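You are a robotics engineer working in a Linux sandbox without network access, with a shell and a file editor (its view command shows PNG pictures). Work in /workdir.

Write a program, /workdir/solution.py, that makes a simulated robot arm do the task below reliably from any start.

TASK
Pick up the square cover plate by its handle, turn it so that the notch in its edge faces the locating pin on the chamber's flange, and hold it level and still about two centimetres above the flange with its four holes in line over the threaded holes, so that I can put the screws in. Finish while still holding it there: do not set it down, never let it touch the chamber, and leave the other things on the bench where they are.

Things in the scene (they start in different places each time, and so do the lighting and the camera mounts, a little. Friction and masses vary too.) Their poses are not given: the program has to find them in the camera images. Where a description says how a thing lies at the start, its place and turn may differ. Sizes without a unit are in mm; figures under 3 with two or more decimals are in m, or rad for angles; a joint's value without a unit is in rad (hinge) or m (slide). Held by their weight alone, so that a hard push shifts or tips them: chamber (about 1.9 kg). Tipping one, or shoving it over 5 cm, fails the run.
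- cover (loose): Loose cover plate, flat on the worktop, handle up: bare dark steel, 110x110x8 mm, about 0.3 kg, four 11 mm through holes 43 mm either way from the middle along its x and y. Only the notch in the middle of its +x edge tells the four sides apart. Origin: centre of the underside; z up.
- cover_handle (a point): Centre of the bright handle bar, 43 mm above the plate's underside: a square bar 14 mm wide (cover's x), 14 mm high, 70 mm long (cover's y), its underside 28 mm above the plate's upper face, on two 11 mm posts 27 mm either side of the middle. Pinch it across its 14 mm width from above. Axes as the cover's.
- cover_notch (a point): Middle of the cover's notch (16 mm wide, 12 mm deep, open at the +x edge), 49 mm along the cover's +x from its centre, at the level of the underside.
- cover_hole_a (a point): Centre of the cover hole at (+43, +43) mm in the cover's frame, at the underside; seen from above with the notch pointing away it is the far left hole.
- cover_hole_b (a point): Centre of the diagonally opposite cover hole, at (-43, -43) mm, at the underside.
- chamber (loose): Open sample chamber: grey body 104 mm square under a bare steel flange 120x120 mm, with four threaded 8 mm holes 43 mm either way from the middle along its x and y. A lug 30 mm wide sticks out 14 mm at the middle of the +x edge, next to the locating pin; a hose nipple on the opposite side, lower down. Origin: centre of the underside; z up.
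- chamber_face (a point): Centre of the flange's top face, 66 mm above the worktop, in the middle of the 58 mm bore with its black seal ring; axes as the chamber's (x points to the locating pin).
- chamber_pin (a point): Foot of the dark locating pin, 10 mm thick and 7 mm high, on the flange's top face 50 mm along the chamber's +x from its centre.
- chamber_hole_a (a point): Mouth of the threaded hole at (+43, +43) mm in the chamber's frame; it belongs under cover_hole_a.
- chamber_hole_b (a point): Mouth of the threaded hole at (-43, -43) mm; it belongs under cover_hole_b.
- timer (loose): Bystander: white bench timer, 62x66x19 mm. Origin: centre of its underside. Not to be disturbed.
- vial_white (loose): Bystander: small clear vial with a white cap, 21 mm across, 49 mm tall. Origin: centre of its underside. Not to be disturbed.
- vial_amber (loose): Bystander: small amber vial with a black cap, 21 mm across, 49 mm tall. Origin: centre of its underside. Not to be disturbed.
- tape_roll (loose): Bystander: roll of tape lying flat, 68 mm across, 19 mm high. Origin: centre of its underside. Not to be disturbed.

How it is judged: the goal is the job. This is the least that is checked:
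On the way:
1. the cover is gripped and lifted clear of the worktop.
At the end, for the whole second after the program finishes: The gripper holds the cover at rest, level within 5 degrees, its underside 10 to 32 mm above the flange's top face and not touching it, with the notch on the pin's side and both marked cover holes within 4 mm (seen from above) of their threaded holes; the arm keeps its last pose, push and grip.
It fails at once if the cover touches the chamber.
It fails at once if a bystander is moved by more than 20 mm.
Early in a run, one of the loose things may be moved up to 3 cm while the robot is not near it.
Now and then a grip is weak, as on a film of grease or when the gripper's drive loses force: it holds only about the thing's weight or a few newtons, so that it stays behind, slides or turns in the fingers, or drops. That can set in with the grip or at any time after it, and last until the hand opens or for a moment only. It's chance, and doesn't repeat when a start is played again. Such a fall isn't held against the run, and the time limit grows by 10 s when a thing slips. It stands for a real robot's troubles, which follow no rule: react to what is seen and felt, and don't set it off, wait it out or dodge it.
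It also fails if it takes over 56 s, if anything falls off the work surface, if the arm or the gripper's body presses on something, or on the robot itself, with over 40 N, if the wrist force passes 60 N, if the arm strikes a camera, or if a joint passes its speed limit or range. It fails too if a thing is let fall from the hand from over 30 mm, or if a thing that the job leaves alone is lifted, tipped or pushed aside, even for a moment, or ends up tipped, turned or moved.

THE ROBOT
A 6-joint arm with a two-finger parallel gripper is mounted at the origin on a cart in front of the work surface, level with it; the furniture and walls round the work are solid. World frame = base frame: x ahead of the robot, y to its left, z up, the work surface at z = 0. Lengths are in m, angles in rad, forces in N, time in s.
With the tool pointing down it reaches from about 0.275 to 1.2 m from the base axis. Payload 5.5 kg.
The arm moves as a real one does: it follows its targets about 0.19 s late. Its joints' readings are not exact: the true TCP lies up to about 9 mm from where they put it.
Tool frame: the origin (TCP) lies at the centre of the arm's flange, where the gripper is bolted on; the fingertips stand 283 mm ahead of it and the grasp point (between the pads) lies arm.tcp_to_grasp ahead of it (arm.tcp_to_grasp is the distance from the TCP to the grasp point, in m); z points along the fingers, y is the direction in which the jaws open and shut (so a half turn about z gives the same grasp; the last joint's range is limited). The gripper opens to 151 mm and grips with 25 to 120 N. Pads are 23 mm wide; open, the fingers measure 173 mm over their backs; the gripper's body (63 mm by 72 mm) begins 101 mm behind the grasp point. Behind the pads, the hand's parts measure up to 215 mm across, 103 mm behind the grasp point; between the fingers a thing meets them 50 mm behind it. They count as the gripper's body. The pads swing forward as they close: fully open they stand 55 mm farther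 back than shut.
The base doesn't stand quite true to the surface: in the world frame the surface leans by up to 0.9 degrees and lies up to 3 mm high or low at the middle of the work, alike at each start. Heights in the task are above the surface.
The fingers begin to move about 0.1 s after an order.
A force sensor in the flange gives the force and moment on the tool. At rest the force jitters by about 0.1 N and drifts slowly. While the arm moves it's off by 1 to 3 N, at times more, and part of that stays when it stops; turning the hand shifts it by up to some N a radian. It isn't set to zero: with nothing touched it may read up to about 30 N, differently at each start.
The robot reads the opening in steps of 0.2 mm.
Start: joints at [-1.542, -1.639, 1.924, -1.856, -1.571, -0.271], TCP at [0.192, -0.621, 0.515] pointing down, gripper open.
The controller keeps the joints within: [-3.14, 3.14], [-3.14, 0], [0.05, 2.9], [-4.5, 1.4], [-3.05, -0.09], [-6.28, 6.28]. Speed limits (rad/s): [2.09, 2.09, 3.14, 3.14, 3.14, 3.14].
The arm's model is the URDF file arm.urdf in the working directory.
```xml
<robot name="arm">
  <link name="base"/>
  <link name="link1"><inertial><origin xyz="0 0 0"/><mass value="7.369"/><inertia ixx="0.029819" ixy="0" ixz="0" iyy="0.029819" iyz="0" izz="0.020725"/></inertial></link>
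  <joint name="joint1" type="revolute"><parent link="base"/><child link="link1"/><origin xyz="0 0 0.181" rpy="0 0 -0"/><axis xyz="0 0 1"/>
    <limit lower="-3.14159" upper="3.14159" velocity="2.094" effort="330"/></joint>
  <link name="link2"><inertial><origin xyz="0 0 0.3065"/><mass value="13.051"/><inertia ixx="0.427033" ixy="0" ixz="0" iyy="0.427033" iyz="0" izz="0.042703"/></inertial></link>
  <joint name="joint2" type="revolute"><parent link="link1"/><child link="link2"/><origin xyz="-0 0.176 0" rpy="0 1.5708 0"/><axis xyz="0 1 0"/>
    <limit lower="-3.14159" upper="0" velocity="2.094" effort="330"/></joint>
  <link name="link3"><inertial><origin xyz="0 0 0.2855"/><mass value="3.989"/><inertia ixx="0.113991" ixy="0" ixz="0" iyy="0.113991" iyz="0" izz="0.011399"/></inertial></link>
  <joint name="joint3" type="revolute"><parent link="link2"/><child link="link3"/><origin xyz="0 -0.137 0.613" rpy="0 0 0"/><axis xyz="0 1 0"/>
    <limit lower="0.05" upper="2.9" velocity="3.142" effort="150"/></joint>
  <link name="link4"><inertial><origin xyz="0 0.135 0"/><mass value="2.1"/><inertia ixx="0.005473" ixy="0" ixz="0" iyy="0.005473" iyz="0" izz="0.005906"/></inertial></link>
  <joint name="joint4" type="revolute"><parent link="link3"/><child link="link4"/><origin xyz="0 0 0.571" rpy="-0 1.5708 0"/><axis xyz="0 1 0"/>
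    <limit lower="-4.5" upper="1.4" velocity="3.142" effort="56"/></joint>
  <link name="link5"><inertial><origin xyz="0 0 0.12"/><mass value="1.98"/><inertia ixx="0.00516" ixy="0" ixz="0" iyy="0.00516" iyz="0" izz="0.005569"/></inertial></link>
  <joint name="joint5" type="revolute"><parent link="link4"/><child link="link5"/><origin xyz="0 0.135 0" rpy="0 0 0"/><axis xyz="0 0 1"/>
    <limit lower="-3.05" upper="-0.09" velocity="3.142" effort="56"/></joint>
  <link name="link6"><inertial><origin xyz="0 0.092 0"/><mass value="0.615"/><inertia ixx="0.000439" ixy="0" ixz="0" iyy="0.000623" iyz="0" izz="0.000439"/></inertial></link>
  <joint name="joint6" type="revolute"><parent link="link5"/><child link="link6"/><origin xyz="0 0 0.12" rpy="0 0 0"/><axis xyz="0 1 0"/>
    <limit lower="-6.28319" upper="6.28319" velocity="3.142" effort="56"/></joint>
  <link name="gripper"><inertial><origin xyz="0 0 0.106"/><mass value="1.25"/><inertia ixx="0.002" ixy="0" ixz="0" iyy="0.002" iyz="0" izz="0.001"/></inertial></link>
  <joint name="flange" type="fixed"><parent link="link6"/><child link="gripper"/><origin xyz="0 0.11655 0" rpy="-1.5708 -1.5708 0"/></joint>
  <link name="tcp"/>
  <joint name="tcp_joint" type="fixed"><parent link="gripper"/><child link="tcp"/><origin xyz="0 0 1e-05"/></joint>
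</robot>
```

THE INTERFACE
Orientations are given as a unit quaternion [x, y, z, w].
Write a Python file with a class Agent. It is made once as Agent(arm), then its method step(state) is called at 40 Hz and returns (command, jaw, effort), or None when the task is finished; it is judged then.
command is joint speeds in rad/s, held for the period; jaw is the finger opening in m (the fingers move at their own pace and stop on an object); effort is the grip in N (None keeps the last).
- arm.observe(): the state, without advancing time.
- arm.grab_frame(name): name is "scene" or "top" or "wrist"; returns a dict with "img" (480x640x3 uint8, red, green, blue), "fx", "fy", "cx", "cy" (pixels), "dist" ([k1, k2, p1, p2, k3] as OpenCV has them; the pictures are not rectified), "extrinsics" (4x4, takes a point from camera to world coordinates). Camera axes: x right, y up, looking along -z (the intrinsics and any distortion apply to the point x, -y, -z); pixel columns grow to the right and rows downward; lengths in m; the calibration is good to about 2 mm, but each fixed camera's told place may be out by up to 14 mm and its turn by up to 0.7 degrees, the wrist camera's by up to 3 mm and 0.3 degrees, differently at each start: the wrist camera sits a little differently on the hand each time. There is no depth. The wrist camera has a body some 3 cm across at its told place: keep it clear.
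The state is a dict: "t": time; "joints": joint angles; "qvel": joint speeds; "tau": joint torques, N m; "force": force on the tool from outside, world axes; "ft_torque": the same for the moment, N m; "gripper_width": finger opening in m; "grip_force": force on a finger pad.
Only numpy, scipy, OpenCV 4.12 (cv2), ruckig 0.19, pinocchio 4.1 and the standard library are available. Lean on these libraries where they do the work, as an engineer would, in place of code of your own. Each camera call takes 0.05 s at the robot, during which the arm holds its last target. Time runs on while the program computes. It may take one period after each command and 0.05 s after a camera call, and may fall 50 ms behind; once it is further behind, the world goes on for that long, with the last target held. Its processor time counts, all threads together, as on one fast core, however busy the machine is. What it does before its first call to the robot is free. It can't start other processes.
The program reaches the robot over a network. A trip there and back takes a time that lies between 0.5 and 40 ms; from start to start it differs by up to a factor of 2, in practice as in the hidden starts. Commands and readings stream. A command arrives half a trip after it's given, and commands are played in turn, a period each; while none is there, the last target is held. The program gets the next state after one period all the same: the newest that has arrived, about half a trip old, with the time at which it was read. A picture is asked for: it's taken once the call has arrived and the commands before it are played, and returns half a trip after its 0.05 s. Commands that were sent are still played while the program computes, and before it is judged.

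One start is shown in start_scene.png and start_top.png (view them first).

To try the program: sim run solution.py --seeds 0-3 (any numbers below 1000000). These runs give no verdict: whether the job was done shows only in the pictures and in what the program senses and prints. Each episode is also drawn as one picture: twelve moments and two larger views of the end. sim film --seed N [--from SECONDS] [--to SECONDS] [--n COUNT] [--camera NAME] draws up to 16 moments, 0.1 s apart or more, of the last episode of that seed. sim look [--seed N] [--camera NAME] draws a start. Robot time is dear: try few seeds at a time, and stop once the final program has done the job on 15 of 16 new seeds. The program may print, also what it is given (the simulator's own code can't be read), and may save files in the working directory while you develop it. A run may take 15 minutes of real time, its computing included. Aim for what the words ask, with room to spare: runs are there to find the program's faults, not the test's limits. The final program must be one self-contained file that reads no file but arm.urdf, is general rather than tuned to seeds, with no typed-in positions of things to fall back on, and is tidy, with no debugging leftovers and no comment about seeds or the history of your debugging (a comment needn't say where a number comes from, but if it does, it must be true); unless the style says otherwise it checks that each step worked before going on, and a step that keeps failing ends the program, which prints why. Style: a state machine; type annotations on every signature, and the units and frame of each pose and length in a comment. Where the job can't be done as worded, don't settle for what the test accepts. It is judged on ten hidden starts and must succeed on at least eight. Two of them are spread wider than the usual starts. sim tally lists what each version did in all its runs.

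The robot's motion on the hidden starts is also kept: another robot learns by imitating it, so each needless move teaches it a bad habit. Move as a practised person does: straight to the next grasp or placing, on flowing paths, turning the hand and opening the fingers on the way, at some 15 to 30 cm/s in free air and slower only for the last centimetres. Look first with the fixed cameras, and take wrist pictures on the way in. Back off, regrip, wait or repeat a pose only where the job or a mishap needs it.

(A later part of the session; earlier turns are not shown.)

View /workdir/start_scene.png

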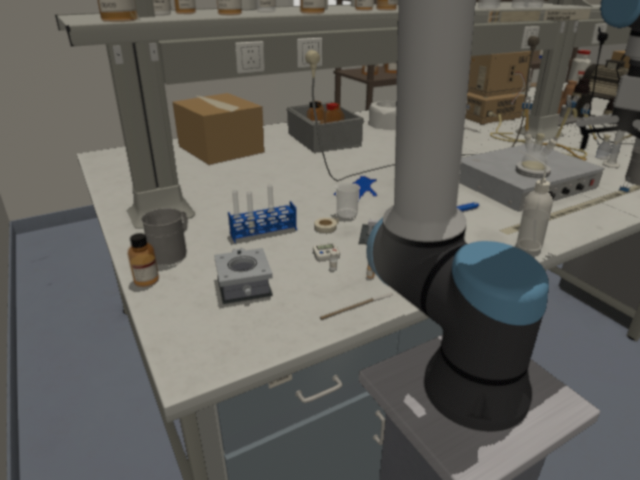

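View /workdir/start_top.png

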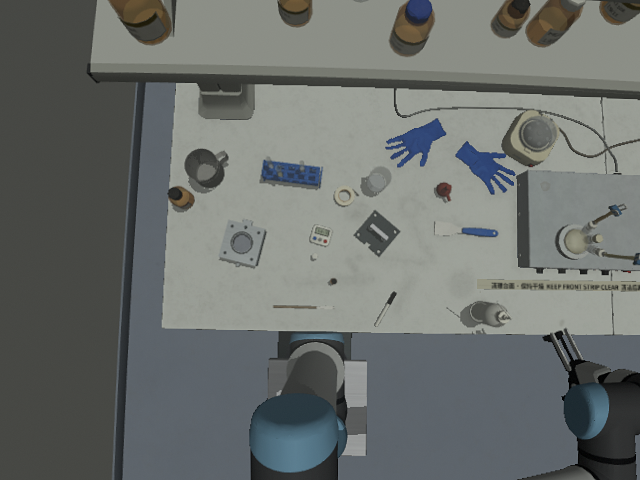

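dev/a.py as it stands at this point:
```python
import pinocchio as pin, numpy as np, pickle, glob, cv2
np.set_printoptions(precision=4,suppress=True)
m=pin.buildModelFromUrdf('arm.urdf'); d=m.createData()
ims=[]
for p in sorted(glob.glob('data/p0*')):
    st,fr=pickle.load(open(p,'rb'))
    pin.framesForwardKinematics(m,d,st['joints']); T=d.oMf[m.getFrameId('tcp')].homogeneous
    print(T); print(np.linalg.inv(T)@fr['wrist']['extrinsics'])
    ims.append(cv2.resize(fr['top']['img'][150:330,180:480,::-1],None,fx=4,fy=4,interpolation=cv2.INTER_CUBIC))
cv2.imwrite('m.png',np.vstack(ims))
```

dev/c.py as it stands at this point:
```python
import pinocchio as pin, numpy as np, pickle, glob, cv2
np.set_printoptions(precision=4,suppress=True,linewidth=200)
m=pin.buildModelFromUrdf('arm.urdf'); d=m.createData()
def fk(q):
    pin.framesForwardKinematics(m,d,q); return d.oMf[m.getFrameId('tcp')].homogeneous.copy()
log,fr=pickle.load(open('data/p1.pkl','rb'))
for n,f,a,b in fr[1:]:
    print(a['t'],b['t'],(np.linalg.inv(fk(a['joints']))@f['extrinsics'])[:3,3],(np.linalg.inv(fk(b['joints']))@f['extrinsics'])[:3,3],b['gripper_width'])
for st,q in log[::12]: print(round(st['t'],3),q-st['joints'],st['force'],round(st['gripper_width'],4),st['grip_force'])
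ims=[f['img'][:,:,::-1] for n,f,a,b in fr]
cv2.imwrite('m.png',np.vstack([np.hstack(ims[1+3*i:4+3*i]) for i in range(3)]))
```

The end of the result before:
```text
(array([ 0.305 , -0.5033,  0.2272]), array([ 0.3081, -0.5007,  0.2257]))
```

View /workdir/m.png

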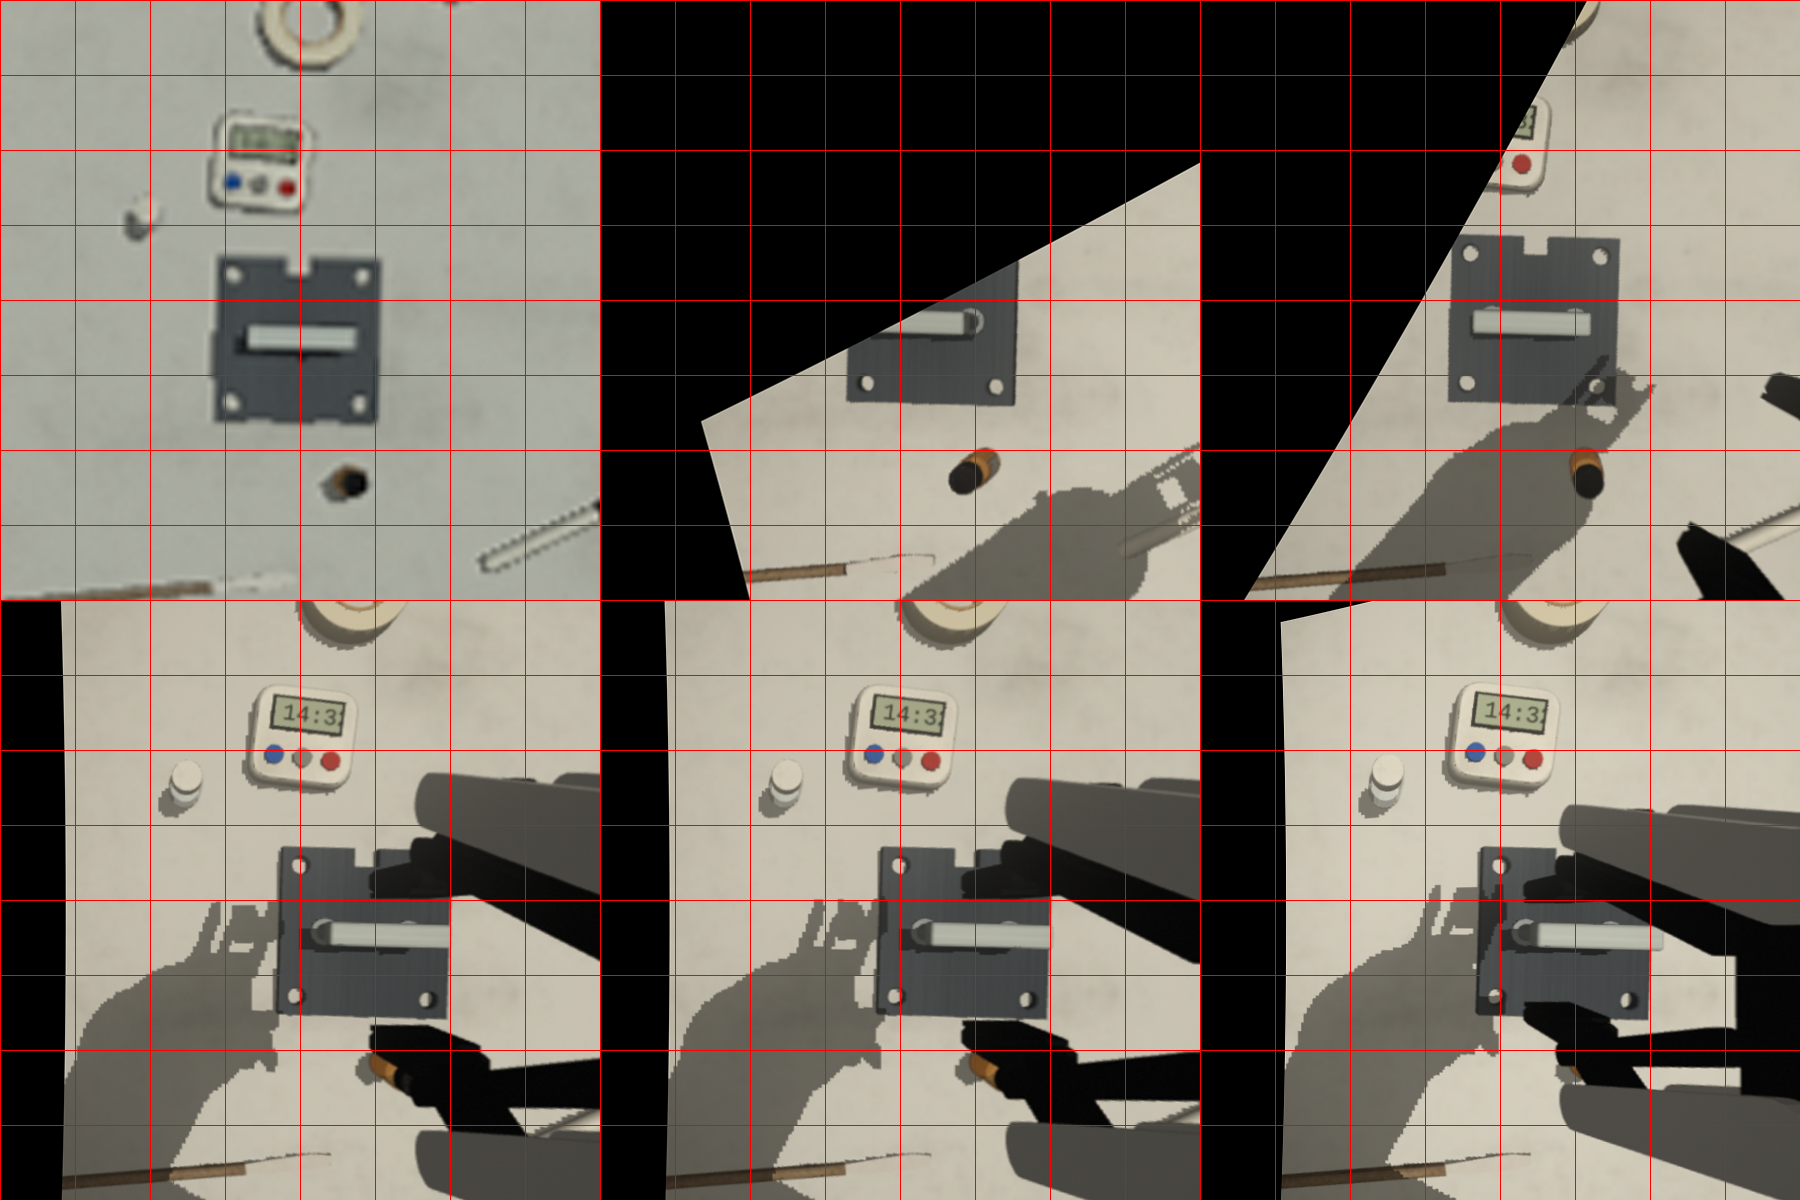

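```bash
cd /workdir; cat > solution.py <<'E'
"""Pick up the cover plate and hold it level above the chamber's flange, holes in line.

The top camera finds both parts roughly. The wrist camera refines each on the way in and
measures how the cover sits in the fingers. As one camera sees both the held cover and the
flange, the errors of its mount and of the joint readings drop out of the alignment.

Conventions: lengths in m, angles in rad, forces in N, times in s, unless noted otherwise.
A pose is a 4x4 matrix that takes points from the thing's frame to the frame named in its
comment. "World" is the robot's base frame. "Hand" is the tool frame moved to the grasp
point: z along the fingers, y along the jaws' travel, x towards the wrist camera.
"""
from __future__ import annotations

from dataclasses import dataclass
from enum import Enum, auto
from typing import Any, Callable

import cv2
import numpy as np
import pinocchio as pin
import ruckig
from numpy import ndarray as Array
from scipy.interpolate import BSpline

PERIOD = 0.025  # s between commands
UP = np.array([0.0, 0.0, 1.0])  # unit vector, world
DOWNWARD = np.diag([1.0, -1.0, -1.0])  # rotation of a hand pointing down at yaw 0, world

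# The parts: m, each in its own frame.
PLATE_HALF = 0.055
PLATE_TOP = 0.008
HOLE_OFFSET = 0.043
BAR_WIDTH = 0.014
BAR_TOP = 0.050
FLANGE_HALF = 0.060
FLANGE_TOP = 0.066

# The job.
BENCH_AREA = np.array([[0.25, -0.55], [0.80, 0.55]])  # m, world xy: corners of the area searched
GRASP_HEIGHT = 0.040  # m, grasp point above the cover's underside
HOVER_GAP = 0.020  # m, cover's underside above the flange's face at the end
TRANSIT_HEIGHT = 0.29  # m, world z of the grasp point: the open hand clears the bottles
CARRY_HEIGHT = 0.15  # m, cover's underside above the bench on the way across
LIFT_CLEAR = 0.06  # m of rise before the carried cover may turn: above the vials
LOOK_HEIGHT = 0.20  # m, grasp point above the bench when looking for a lost cover
JAW_READY = 0.06  # m, opening for the approach
GRIP_EFFORT = 60.0  # N

# Checks.
ALIGNED_XY = 0.0012  # m, world: largest accepted offset of a cover hole
ALIGNED_Z = 0.003  # m, world: largest accepted error of the gap
SLIP_SHIFT = 0.004  # m, hand frame: a larger shift of the cover is a slip
SLIP_TURN = np.radians(4.0)  # rad, hand frame: so is a larger turn
BUMP_FORCE = 18.0  # N above the reading at the start of a move
MAX_GRIPS = 5
MAX_TRIES = 5  # of any one look or correction
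TIME_LIMIT = 54.0  # s
SLIP_BONUS = 10.0  # s added to the limit by a slip

# Standard deviations of a pose in the part's own frame: x, y, z (m), turns about x, y, z (rad).
SIGMA_FOUND = np.array([0.01, 0.01, 0.006, 0.012, 0.012, 0.1])  # standing on the bench
SIGMA_FALLEN = np.array([0.01, 0.01, 0.02, 0.15, 0.15, 0.1])  # may lean on something
SIGMA_DRIFT = np.array([0.001, 0.001, 0.0007, 0.002, 0.002, 0.003])  # from picture to picture
SIGMA_HELD = np.array([0.003, 0.004, 0.004, 0.03, 0.005, 0.01])  # cover in the fingers


# ---------------------------------------------------------------- geometry

def make_pose(position: Array, rotation: Array) -> Array:
    """Pose from a position (m) and a rotation matrix given in the same frame."""
    return pin.SE3(rotation, np.asarray(position, float)).homogeneous


def level_pose(position: Array, yaw: float) -> Array:
    """Upright pose at a position (m) and yaw (rad), both in the parent frame."""
    return make_pose(position, pin.rpy.rpyToMatrix(0.0, 0.0, float(yaw)))


def transform(pose: Array, points: Array) -> Array:
    """Points (m) taken from the pose's own frame to its parent frame."""
    return points @ pose[:3, :3].T + pose[:3, 3]


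def difference(start: Array, end: Array) -> Array:
    """Shift (m) and rotation vector (rad) from one pose to another, in the first's frame."""
    step = np.linalg.inv(start) @ end
    return np.r_[step[:3, 3], pin.log3(step[:3, :3])]


def yaw_of(pose: Array) -> float:
    """Heading (rad) of the pose's x axis in its parent frame."""
    return float(np.arctan2(pose[1, 0], pose[0, 0]))


def wrap(angle: float) -> float:
    """The same angle (rad) within half a turn of zero."""
    return (angle + np.pi) % (2 * np.pi) - np.pi


def box(half_x: float, half_y: float, *heights: float) -> Array:
    """Corners (m) of a centred rectangle at each of the heights."""
    return np.array([[x, y, z] for x in (-half_x, half_x) for y in (-half_y, half_y) for z in heights])


# ---------------------------------------------------------------- models of the parts

@dataclass
class Edges:
    """Points along a part's edges, in the part's frame."""
    points: Array  # (n, 3) m
    normals: Array  # (n, 3) unit, level, pointing out of the material
    walls: Array  # (n,) m: where the wall below faces the camera, the edge seen is this much lower
    signs: Array  # (n,) +1 brighter along the normal, -1 darker, 0 either

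    @staticmethod
    def line(start: tuple[float, float], end: tuple[float, float], z: float, wall: float, sign: int) -> Edges:
        """Straight edge (m, part's frame) with the material on its left."""
        span = np.subtract(end, start)
        length = np.linalg.norm(span)
        count = max(2, round(length / 0.004))
        xy = start + np.outer((np.arange(count) + 0.5) / count, span)
        normal = np.array([span[1], -span[0], 0.0]) / length
        return Edges(np.c_[xy, np.full(count, z)], np.tile(normal, (count, 1)),
                     np.full(count, wall), np.full(count, sign))

    @staticmethod
    def chain(corners: list[tuple[float, float]], z: float, wall: float, sign: int) -> Edges:
        """Straight edges through corners (m, part's frame) listed anticlockwise."""
        return Edges.join([Edges.line(a, b, z, wall, sign) for a, b in zip(corners, corners[1:])])

    @staticmethod
    def rim(centre: Array, radius: float, z: float, wall: float, sign: int, count: int) -> Edges:
        """Rim of a round hole (m, part's frame); its normals point to the centre."""
        angles = np.arange(count) * 2 * np.pi / count
        outward = np.c_[np.cos(angles), np.sin(angles), np.zeros(count)]
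        return Edges(np.r_[centre[:2], z] + radius * outward, -outward, np.full(count, wall), np.full(count, sign))

    @staticmethod
    def join(parts: list[Edges]) -> Edges:
        return Edges(*(np.concatenate(field) for field in zip(*(vars(part).values() for part in parts))))

    def seen_from(self, eye: Array) -> Array:
        """The edge points (m, part's frame) as they show from an eye point in that frame."""
        facing = np.einsum("ij,ij->i", self.normals, eye - self.points) > 0
        return self.points - np.outer(facing * self.walls, UP)


@dataclass
class Model:
    """What a part looks like from above, in the part's frame."""
    face: float  # m, height of the main face
    outline: Edges  # long edges, for the coarse search
    spots: Array  # (n, 4) for the coarse search: x, y, z (m) and a weight, positive for bright
    edges: Edges  # all edges, for the fine fit; the outline comes first


HOLES = box(HOLE_OFFSET, HOLE_OFFSET, 0.0)  # m, in the cover's and in the chamber's frame


def cover_model() -> Model:
    """Dark plate with four holes, a notch and a bright handle bar."""
    half, top, bar = PLATE_HALF, PLATE_TOP, BAR_WIDTH / 2
    plate = Edges.chain([(half, 0.008), (half, half), (-half, half), (-half, -half), (half, -half),
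                         (half, -0.008), (0.043, -0.008), (0.043, 0.008), (half, 0.008)], top, top, 1)
    handle = Edges.chain([(bar, -0.035), (bar, 0.035), (-bar, 0.035), (-bar, -0.035), (bar, -0.035)],
                         BAR_TOP, 0.0, -1)
    outline = Edges.join([plate, handle])
    holes = [Edges.rim(hole, 0.0055, top, top, 1, 12) for hole in HOLES]
    spots = np.array([[x, y, top / 2, 4.0] for x, y, _ in HOLES] + [[0.048, 0.0, top / 2, 6.0]])
    return Model(top, outline, spots, Edges.join([outline, *holes]))


def chamber_model() -> Model:
    """Steel flange with a black seal ring, four dark holes and a dark pin."""
    half, top, centre = FLANGE_HALF, FLANGE_TOP, np.zeros(2)
    outline = Edges.chain([(half, 0.016), (half, half), (-half, half), (-half, -half), (half, -half),
                           (half, -0.016)], top, 0.0, 0)
    ring = [Edges.rim(centre, 0.0348, top, 0.0, -1, 40), Edges.rim(centre, 0.0318, top, 0.0, 1, 40)]
    holes = [Edges.rim(hole, 0.0048, top, 0.0, -1, 12) for hole in HOLES]
    spots = np.array([[*point, -2.0] for point in Edges.rim(centre, 0.0333, top, 0.0, 0, 24).points]
                     + [[x, y, top, -8.0] for x, y, _ in HOLES] + [[0.050, 0.0, top + 0.005, -12.0]])
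    return Model(top, outline, spots, Edges.join([outline, *ring, *holes]))


# ---------------------------------------------------------------- vision

class Lens:
    """A camera's projection. Its pose is kept with OpenCV's axes: y down, looking along z."""

    def __init__(self, frame: dict[str, Any]) -> None:
        self.matrix = np.array([[frame["fx"], 0, frame["cx"]], [0, frame["fy"], frame["cy"]], [0, 0, 1.0]])
        self.distortion = np.asarray(frame["dist"], float)
        self.size = frame["img"].shape[:2]  # rows, columns
        self.pose = frame["extrinsics"] @ np.diag([1.0, -1.0, -1.0, 1.0])  # world

    def project(self, pose: Array, points: Array) -> tuple[Array, Array]:
        """Pixels of points (m) in a frame with that world pose, and their derivatives by the points."""
        to_camera = np.linalg.inv(self.pose) @ pose
        pixels, jacobian = cv2.projectPoints(transform(to_camera, points), np.zeros(3), np.zeros(3),
                                             self.matrix, self.distortion)
        return pixels[:, 0], jacobian[:, 3:6].reshape(-1, 2, 3) @ to_camera[:3, :3]


class View(Lens):
    """A picture, with a mask of where it is not blocked."""

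    def __init__(self, frame: dict[str, Any]) -> None:
        super().__init__(frame)
        self.grey = cv2.cvtColor(frame["img"], cv2.COLOR_RGB2GRAY).astype(np.float32)
        self.clear = np.zeros(self.size, np.uint8)
        self.clear[4:-4, 4:-4] = 1

    def block(self, pose: Array, corners: Array) -> None:
        """Mask the convex body with these corners (m) in a frame with that world pose."""
        pixels = self.project(pose, corners)[0]
        cv2.fillConvexPoly(self.clear, cv2.convexHull(np.rint(pixels).astype(np.int32)), 0)

    def shows(self, pixels: Array) -> Array:
        """Which of the pixels lie in the clear part of the picture."""
        columns, rows = np.rint(np.clip(pixels, 0, np.array(self.size[::-1]) - 1)).astype(int).T
        return self.clear[rows, columns] > 0

    def plan(self, corner: Array, cell: float, size: Array) -> tuple[Array, Array]:
        """Picture and mask redrawn on a level grid: corner (m, world), cell (m), size (cells in x, y)."""
        to_camera = np.linalg.inv(self.pose)
        homography = np.c_[to_camera[:3, :2] * cell, transform(to_camera, corner)]
        columns, rows = cv2.initUndistortRectifyMap(self.matrix, self.distortion, np.linalg.inv(homography),
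                                                    np.eye(3), tuple(map(int, size)), cv2.CV_32FC1)
        pixels_per_cell = cell * self.matrix[0, 0] / (self.pose[2, 3] - corner[2])
        smooth = cv2.GaussianBlur(self.grey, (0, 0), 0.35 * pixels_per_cell)
        return (cv2.remap(smooth, columns, rows, cv2.INTER_LINEAR, borderMode=cv2.BORDER_REPLICATE),
                cv2.remap(self.clear, columns, rows, cv2.INTER_NEAREST))


def search(view: View, model: Model, centre: Array, reach: Array | float, yaws: Array,
           cell: float) -> tuple[Array, float]:
    """Best level world pose of a part, and its score of at most 1, by matching edges and spots.

    The part's origin is sought within reach (m, in x and y) of centre (m, world), on a grid
    of cell (m), at each of the yaws (rad, world).
    """
    directions = 16
    margin = int(0.1 / cell)  # cells from a part's origin to beyond its corners
    steps = np.ceil(np.broadcast_to(reach, 2) / cell).astype(int)
    width, height = 2 * steps + 1
    corner = np.r_[centre[:2] - (steps + margin) * cell, centre[2] + model.face]  # m, world
    grey, clear = view.plan(corner, cell, 2 * (steps + margin) + 1)

    # Contrasts are taken as ratios and capped, so that light and shade count alike.
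    tone = np.log(grey + 8.0)
    slope, angle = cv2.cartToPolar(cv2.Sobel(tone, -1, 1, 0, scale=0.125), cv2.Sobel(tone, -1, 0, 1, scale=0.125))
    strength = clear * slope / (slope + 0.04)
    cosine, sine = np.cos(angle), np.sin(angle)
    fields = {}
    for k in range(directions):
        bearing = 2 * np.pi * k / directions
        along = float(np.cos(bearing)) * cosine + float(np.sin(bearing)) * sine
        fields[k, False] = strength * (2 * along * along - 1)
        fields[k, True] = 0.5 * (fields[k, False] + strength * along)
    brightness = clear * np.tanh((tone - cv2.GaussianBlur(tone, (0, 0), 0.005 / cell)) / 0.15)

    eye = view.pose[:3, 3]  # m, world
    normals, signs = model.outline.normals[::2], model.outline.signs[::2]
    bearings = np.arctan2(normals[:, 1], normals[:, 0]) + np.pi * (signs < 0)
    points = np.r_[model.outline.points[::2], model.spots[:, :3]]
    weights = np.r_[np.ones(len(signs)), model.spots[:, 3]]
    best_pose, best_score = np.eye(4), -np.inf
    for yaw in yaws:
        rays = transform(level_pose(centre, yaw), points) - eye
        on_plan = eye[:2] + rays[:, :2] * (corner[2] - eye[2]) / rays[:, 2:]
        cells = np.clip(np.rint((on_plan - centre[:2]) / cell).astype(int) + margin, 0, 2 * margin)
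        bins = np.rint((bearings + yaw) * directions / (2 * np.pi)).astype(int) % directions
        layers = [fields[k, sign != 0] for k, sign in zip(bins, signs)] + [brightness] * len(model.spots)
        total = np.zeros((height, width), np.float32)
        for (i, j), layer, weight in zip(cells.tolist(), layers, weights.tolist()):
            cv2.scaleAdd(layer[j:j + height, i:i + width], weight, total, total)
        _, peak, _, place = cv2.minMaxLoc(total)
        if peak > best_score:
            best_pose, best_score = level_pose(centre + np.r_[(place - steps) * cell, 0.0], yaw), peak
    return best_pose, best_score / np.abs(weights).sum()


def survey(view: View, model: Model) -> Array | None:
    """Rough world pose of a part anywhere on the bench, from a fixed camera's picture."""
    middle, reach = np.r_[BENCH_AREA.mean(0), 0.0], np.ptp(BENCH_AREA, axis=0) / 2
    rough, _ = search(view, model, middle, reach, np.radians(np.arange(0, 90, 5)), 0.003)
    yaws = yaw_of(rough) + np.radians(np.add.outer([0, 90, 180, 270], [-3, -1, 1, 3]).ravel())
    pose, score = search(view, model, rough[:3, 3], 0.006, yaws, 0.0015)
    return pose if score > 0.25 else None


@dataclass
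class Fit:
    """A part's edges fitted to one picture."""
    pose: Array  # world
    covariance: Array  # 6x6 of shift (m) and turn (rad), part's frame
    outline_share: float  # share of the outline in view that lies on an edge in the picture
    detail_share: float  # the same for the holes and the ring
    details: int  # number of points of the holes and the ring in view

    @property
    def good(self) -> bool:
        return self.details >= 12 and self.detail_share > 0.5 and self.outline_share > 0.5


def find_edges(view: View, pixels: Array, normals: Array, signs: Array, span: float) -> tuple[Array, Array]:
    """Distance (pixels) along each normal to the likeliest edge within span, and whether there is one."""
    offsets = np.arange(-span - 1.5, span + 1.6, 0.5)
    lines = pixels[:, None] + offsets[:, None] * normals[:, None]
    tangents = normals[:, None, ::-1] * [1, -1]
    profile = sum(cv2.remap(view.grey, (lines + side * tangents).astype(np.float32), None, cv2.INTER_LINEAR,
                            borderMode=cv2.BORDER_REPLICATE) for side in (-1, 0, 1)) / 3
    rise = profile[:, 4:] - profile[:, :-4]
    rise = np.where(signs[:, None] == 0, np.abs(rise), rise * signs[:, None])
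    before, here, after = rise[:, :-2], rise[:, 1:-1], rise[:, 2:]
    contrast = here / (profile[:, 3:-3] + 10.0)
    offsets = offsets[3:-3]
    merit = np.minimum(contrast, 0.3) * np.exp(-(offsets / span) ** 2)
    merit *= (here > before) & (here >= after) & (contrast > 0.06)
    best = np.arange(len(pixels)), merit.argmax(1)
    curvature = np.maximum(2 * here[best] - before[best] - after[best], 1e-6)
    shift = np.clip(0.25 * (after[best] - before[best]) / curvature, -0.25, 0.25)
    return offsets[best[1]] + shift, merit[best] > 0


def fit(view: View, model: Model, prior: Array, covariance: Array) -> Fit:
    """Refine a world pose, believed with that covariance (m, rad; part's frame), on the picture's edges."""
    edges, pose = model.edges, prior
    prior_weight = np.linalg.inv(covariance)
    tangents = np.cross(UP, edges.normals)
    for span in (8.0, 6.0, 4.0, 3.0, 2.0, 2.0):  # pixels
        points = edges.seen_from(transform(np.linalg.inv(pose), view.pose[:3, 3]))
        pixels, derivative = view.project(pose, points)
        along = np.einsum("nij,nj->ni", derivative, tangents)
        normals = along[:, ::-1] * [-1, 1] / np.linalg.norm(along, axis=1, keepdims=True)
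        in_view = view.shows(pixels)
        distance, found = find_edges(view, pixels, normals, edges.signs, span)
        by_shift = np.einsum("ni,nij->nj", normals, derivative)
        jacobian = np.c_[by_shift, np.cross(points, by_shift)]
        pull = prior_weight @ difference(pose, prior)
        step = np.zeros(6)
        for scale in (span / 2, span / 3, span / 4):
            weights = (found & in_view) / (1 + ((distance - jacobian @ step) / scale) ** 2)
            information = prior_weight + (jacobian.T * weights) @ jacobian
            step = np.linalg.solve(information, pull + jacobian.T @ (weights * distance))
        pose = pose @ make_pose(step[:3], pin.exp3(step[3:]))
    matched = found & in_view & (np.abs(distance - jacobian @ step) < 1.0)
    split = len(model.outline.points)
    details = int(in_view[split:].sum())
    return Fit(pose, np.linalg.inv(information), matched[:split].sum() / max(in_view[:split].sum(), 1),
               matched[split:].sum() / max(details, 1), details)


class Track:
    """The belief about a part that lies still, refined by each wrist picture."""

    def __init__(self, model: Model, pose: Array, sigma: Array) -> None:
        self.model = model
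        self.pose = pose  # world
        self.sigma = sigma  # m and rad, part's frame: spread of a pose fresh from the search
        self.covariance: Array | None = None  # None until the wrist camera has seen the part

    def update(self, view: View) -> bool:
        """Refit the part, searching around in case it is not where it was thought to be."""
        result = None
        if self.covariance is not None:
            result = fit(view, self.model, self.pose, self.covariance + np.diag(SIGMA_DRIFT ** 2))
        if result is None or not result.good:
            yaws = yaw_of(self.pose) + np.radians(np.arange(-15, 16, 3))
            start, _ = search(view, self.model, self.pose[:3, 3], 0.065, yaws, 0.002)
            result = fit(view, self.model, start, np.diag(self.sigma ** 2))
            if result.details < 20:
                return False
        if result.good:
            self.pose, self.covariance = result.pose, result.covariance
        return result.good
E
cat > dev/t1.py <<'E'
import sys,time,pickle,glob; sys.path.insert(0,'/workdir')
from solution import *
np.set_printoptions(precision=4,suppress=True,linewidth=200)
cv2.setNumThreads(1)
CO,CH=cover_model(),chamber_model()
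def draw(img,v,m,pose,k=1,col=(0,0,255)):
    p=m.edges.seen_from(transform(np.linalg.inv(pose),v.pose[:3,3])); px=v.project(pose,p)[0]
    for q,s in zip(px,v.shows(px)):
        if s: cv2.circle(img,tuple(np.rint((q+.5)*k-.5).astype(int).tolist()),1,col,-1)
if __name__=='__main__':
    log,F=pickle.load(open('data/p1.pkl','rb'))
    v=View(F[0][1]); t=time.time(); co=survey(v,CO); ch=survey(v,CH); print(time.time()-t,co[:3,3],yaw_of(co),ch[:3,3],yaw_of(ch))
    T={'co':Track(CO,co,SIGMA_FOUND),'ch':Track(CH,ch,SIGMA_FOUND)}
    import solution; of=solution.fit
    def f(*a):
        r=of(*a); print('   fit',round(r.outline_share,2),round(r.detail_share,2),r.details); return r
    solution.fit=f
    ims=[]
    for i,n in [(1,'co'),(2,'co'),(3,'co'),(4,'co'),(5,'co'),(6,'ch'),(7,'ch'),(8,'ch'),(9,'ch')]:
        v=View(F[i][1]); v.clear[240:]=0; t=time.time(); ok=T[n].update(v); p=T[n].pose
        print(i,n,ok,round(time.time()-t,3),p[:3,3],np.degrees(pin.rpy.matrixToRpy(p[:3,:3])))
        im=F[i][1]['img'][:,:,::-1].copy(); draw(im,v,T[n].model,p); ims.append(im)
    cv2.imwrite('m.png',np.vstack([np.hstack(ims[3*i:3+3*i]) for i in range(3)]))
E
python3 dev/t1.py; for s in $(seq 100 159); do sim look --seed $s --camera top; done | tail -1
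```

View /workdir/m.png

```text
0.2440049648284912 [ 0.453 -0.036  0.   ] -0.017453292519943295 [0.4905 0.267  0.    ] 0.4188790204786392
   fit 1.0 1.0 24
1 co True 0.031 [ 0.4666 -0.0612  0.0042] [-0.5316  0.1191 -1.5123]
   fit 0.93 0.92 48
2 co True 0.017 [ 0.4671 -0.0613  0.0065] [-0.7471 -0.1859 -1.5353]
   fit 0.03 0.29 24
   fit 0.83 0.79 24
3 co True 0.053 [ 0.4586 -0.0791  0.007 ] [ 0.0318 -0.2744 -1.6532]
   fit 0.87 0.88 24
4 co True 0.013 [ 0.4586 -0.0789  0.007 ] [ 0.0773 -0.3047 -1.5673]
   fit 0.9 0.79 24
5 co True 0.013 [ 0.4585 -0.0791  0.0067] [ 0.0658 -0.3007 -1.51  ]
   fit 0.93 0.12 8
6 ch False 0.035 [0.4905 0.267  0.    ] [ 0. -0. 24.]
   fit 0.98 0.96 128
7 ch True 0.049 [0.5064 0.2465 0.0058] [-0.4376 -0.176  25.2996]
   fit 0.98 0.99 128
8 ch True 0.017 [0.5064 0.2467 0.0057] [-0.5576 -0.254  25.2857]
   fit 1.0 0.96 47
9 ch True 0.015 [0.506  0.2476 0.0054] [-0.5941 -0.2764 25.2677]
picture: /workdir/pics/look_68.png
```

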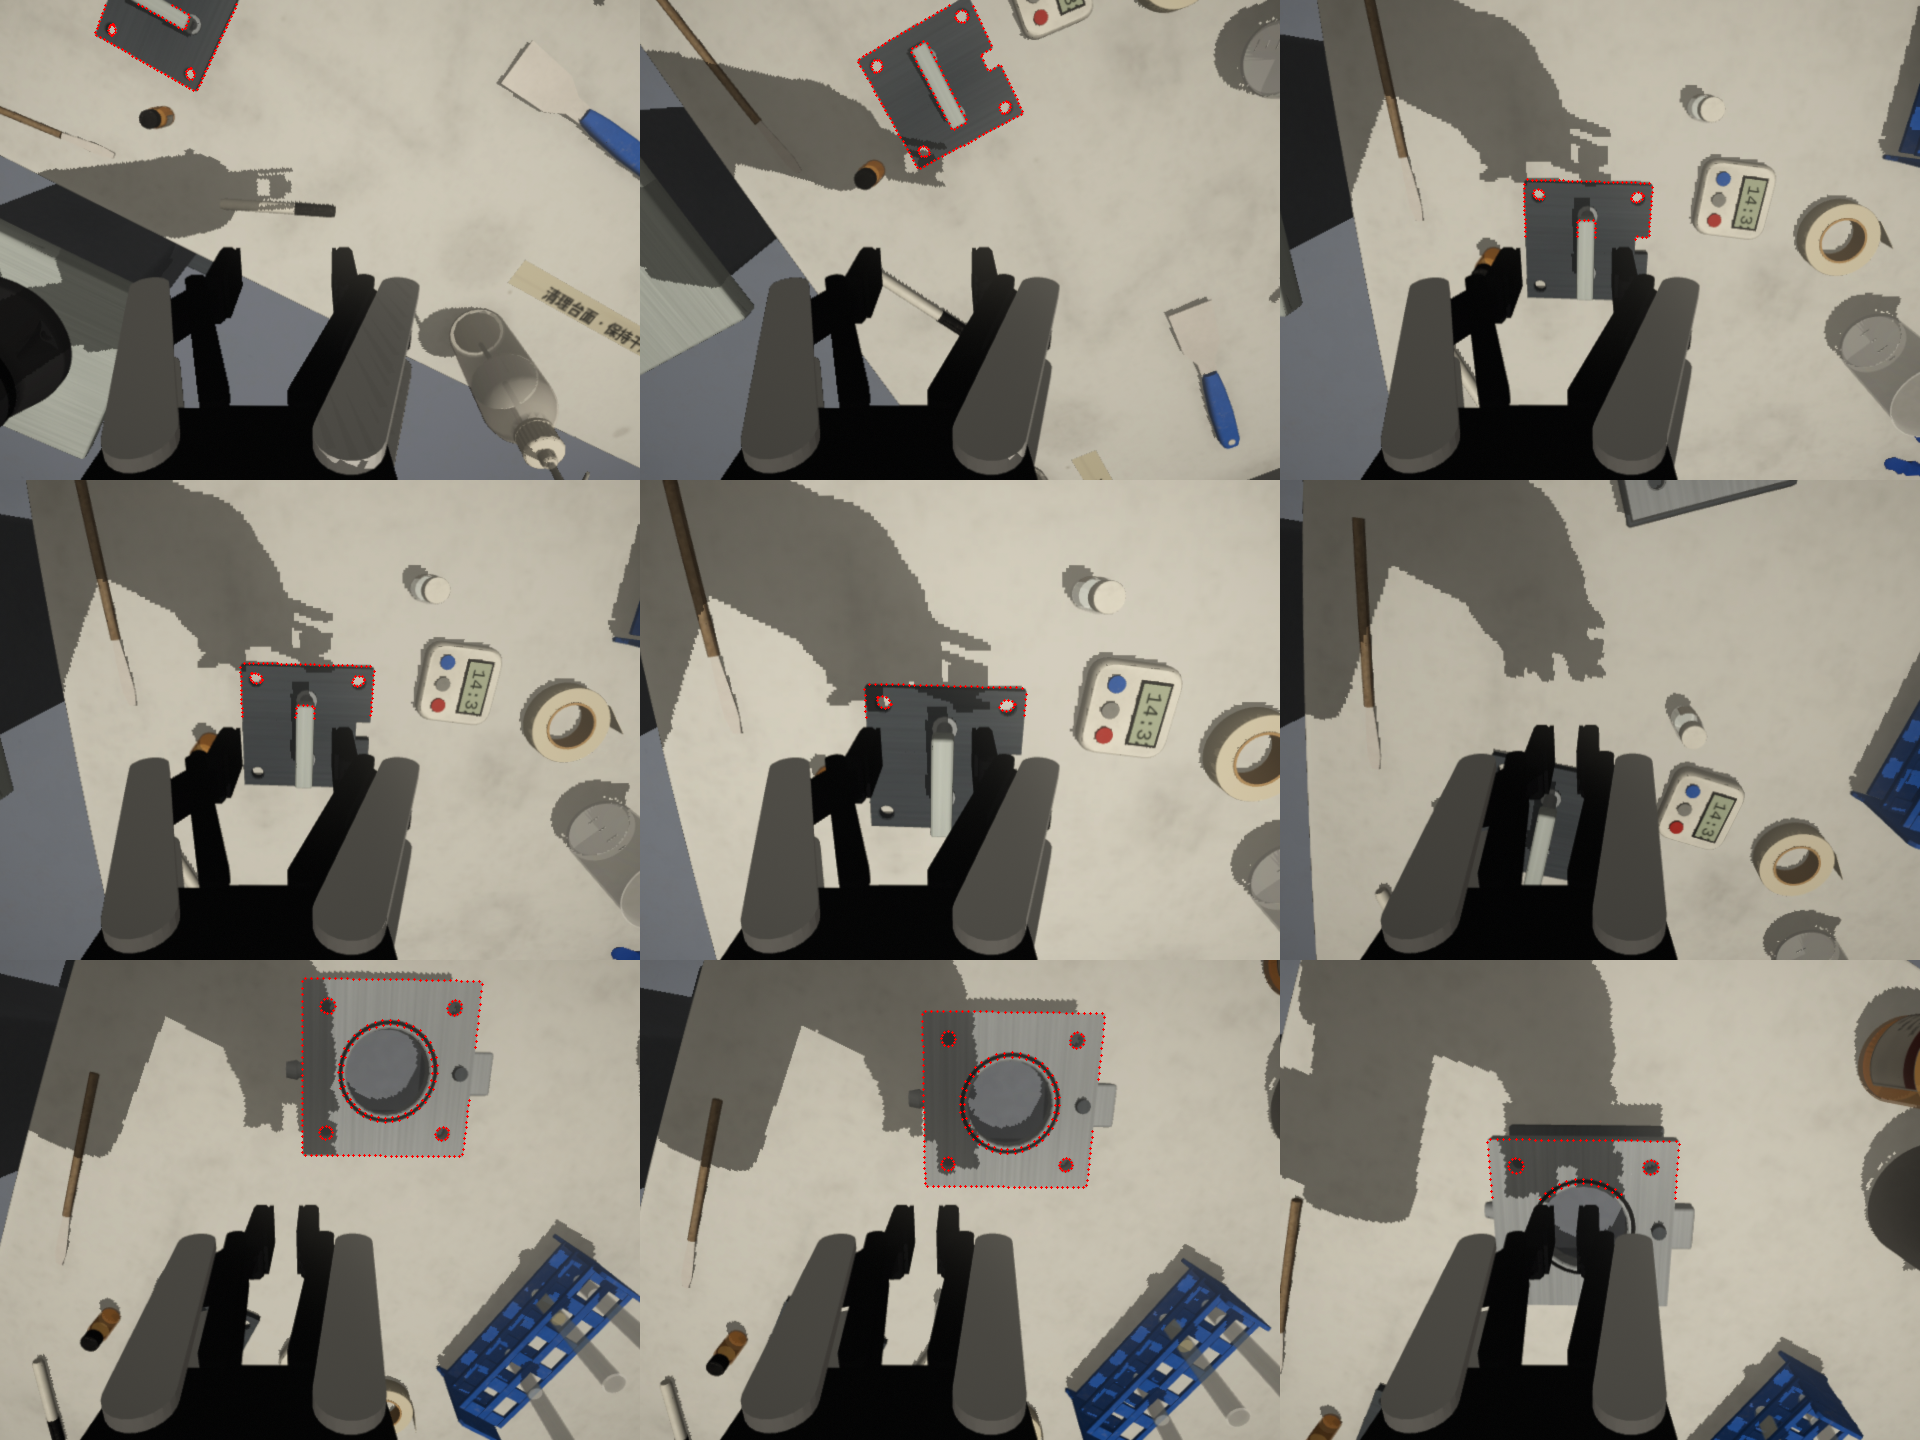

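```bash
cd /workdir; cat > dev/t2.py <<'E'
from t1 import *
import solution
st,fr=pickle.load(open(sorted(glob.glob('data/p0*'))[0],'rb'))
f=fr['top']; f['extrinsics'][2,3]=1.39
tiles=[];rows=[]
for i in list(range(1,7))+list(range(9,69)):
    im=cv2.imread(f'pics/look_{i}.png'); f['img']=im[:,:,::-1].copy(); v=View(f); r=[i]
    for m in (CO,CH):
        p=survey(v,m)
        if p is None: print(i,'none'); r+=[0]*5; tiles.append(np.zeros((150,150,3),np.uint8)); continue
        sc=[search(v,m,p[:3,3],.006,yaw_of(p)+np.radians(k+np.array([-2,0,2.])),.0015)[1] for k in (0,90,180,270)]
        r+=[*p[:2,3],np.degrees(wrap(yaw_of(p))),sc[0],sc[0]-max(sc[1:])]
        g=(np.arange(150)-75)*.0012; X,Y=np.meshgrid(g,g)
        uv=v.project(p,np.c_[-Y.ravel(),-X.ravel(),np.full(X.size,m.face)])[0].reshape(150,150,2).astype('f4')
        tiles.append(cv2.remap(im,uv,None,cv2.INTER_CUBIC))
    rows.append(r)
rows=np.array(rows); print(rows.min(0),rows.max(0),np.median(rows,0),sep='\n'); d=rows[:,1:3]-rows[:,6:8]; print(np.sort(np.hypot(*d.T))[[0,1,2,-1]], np.abs(d[:,0]).max()); print(np.sort(rows[:,5])[:8],np.sort(rows[:,10])[:8])
cv2.imwrite('m.png',np.vstack([np.hstack(tiles[12*i:12*i+12]) for i in range(11)]))
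E
python3 dev/t2.py
```

View /workdir/m.png

```text
[   1.        0.342    -0.3315 -179.        0.7415    0.0802    0.3345   -0.3165  -28.        0.5801    0.0695]
[ 68.       0.615    0.348  174.       0.8668   0.1633   0.588    0.369   28.       0.8164   0.1058]
[ 35.5      0.4988   0.1163 -38.       0.8069   0.1265   0.4778  -0.0945  -2.       0.7037   0.0859]
[0.2068 0.2192 0.2412 0.6503] 0.21600000000000008
[0.0802 0.0923 0.1051 0.1056 0.1074 0.1118 0.1129 0.1133] [0.0695 0.0742 0.0753 0.0753 0.0759 0.0777 0.078  0.0782]
```

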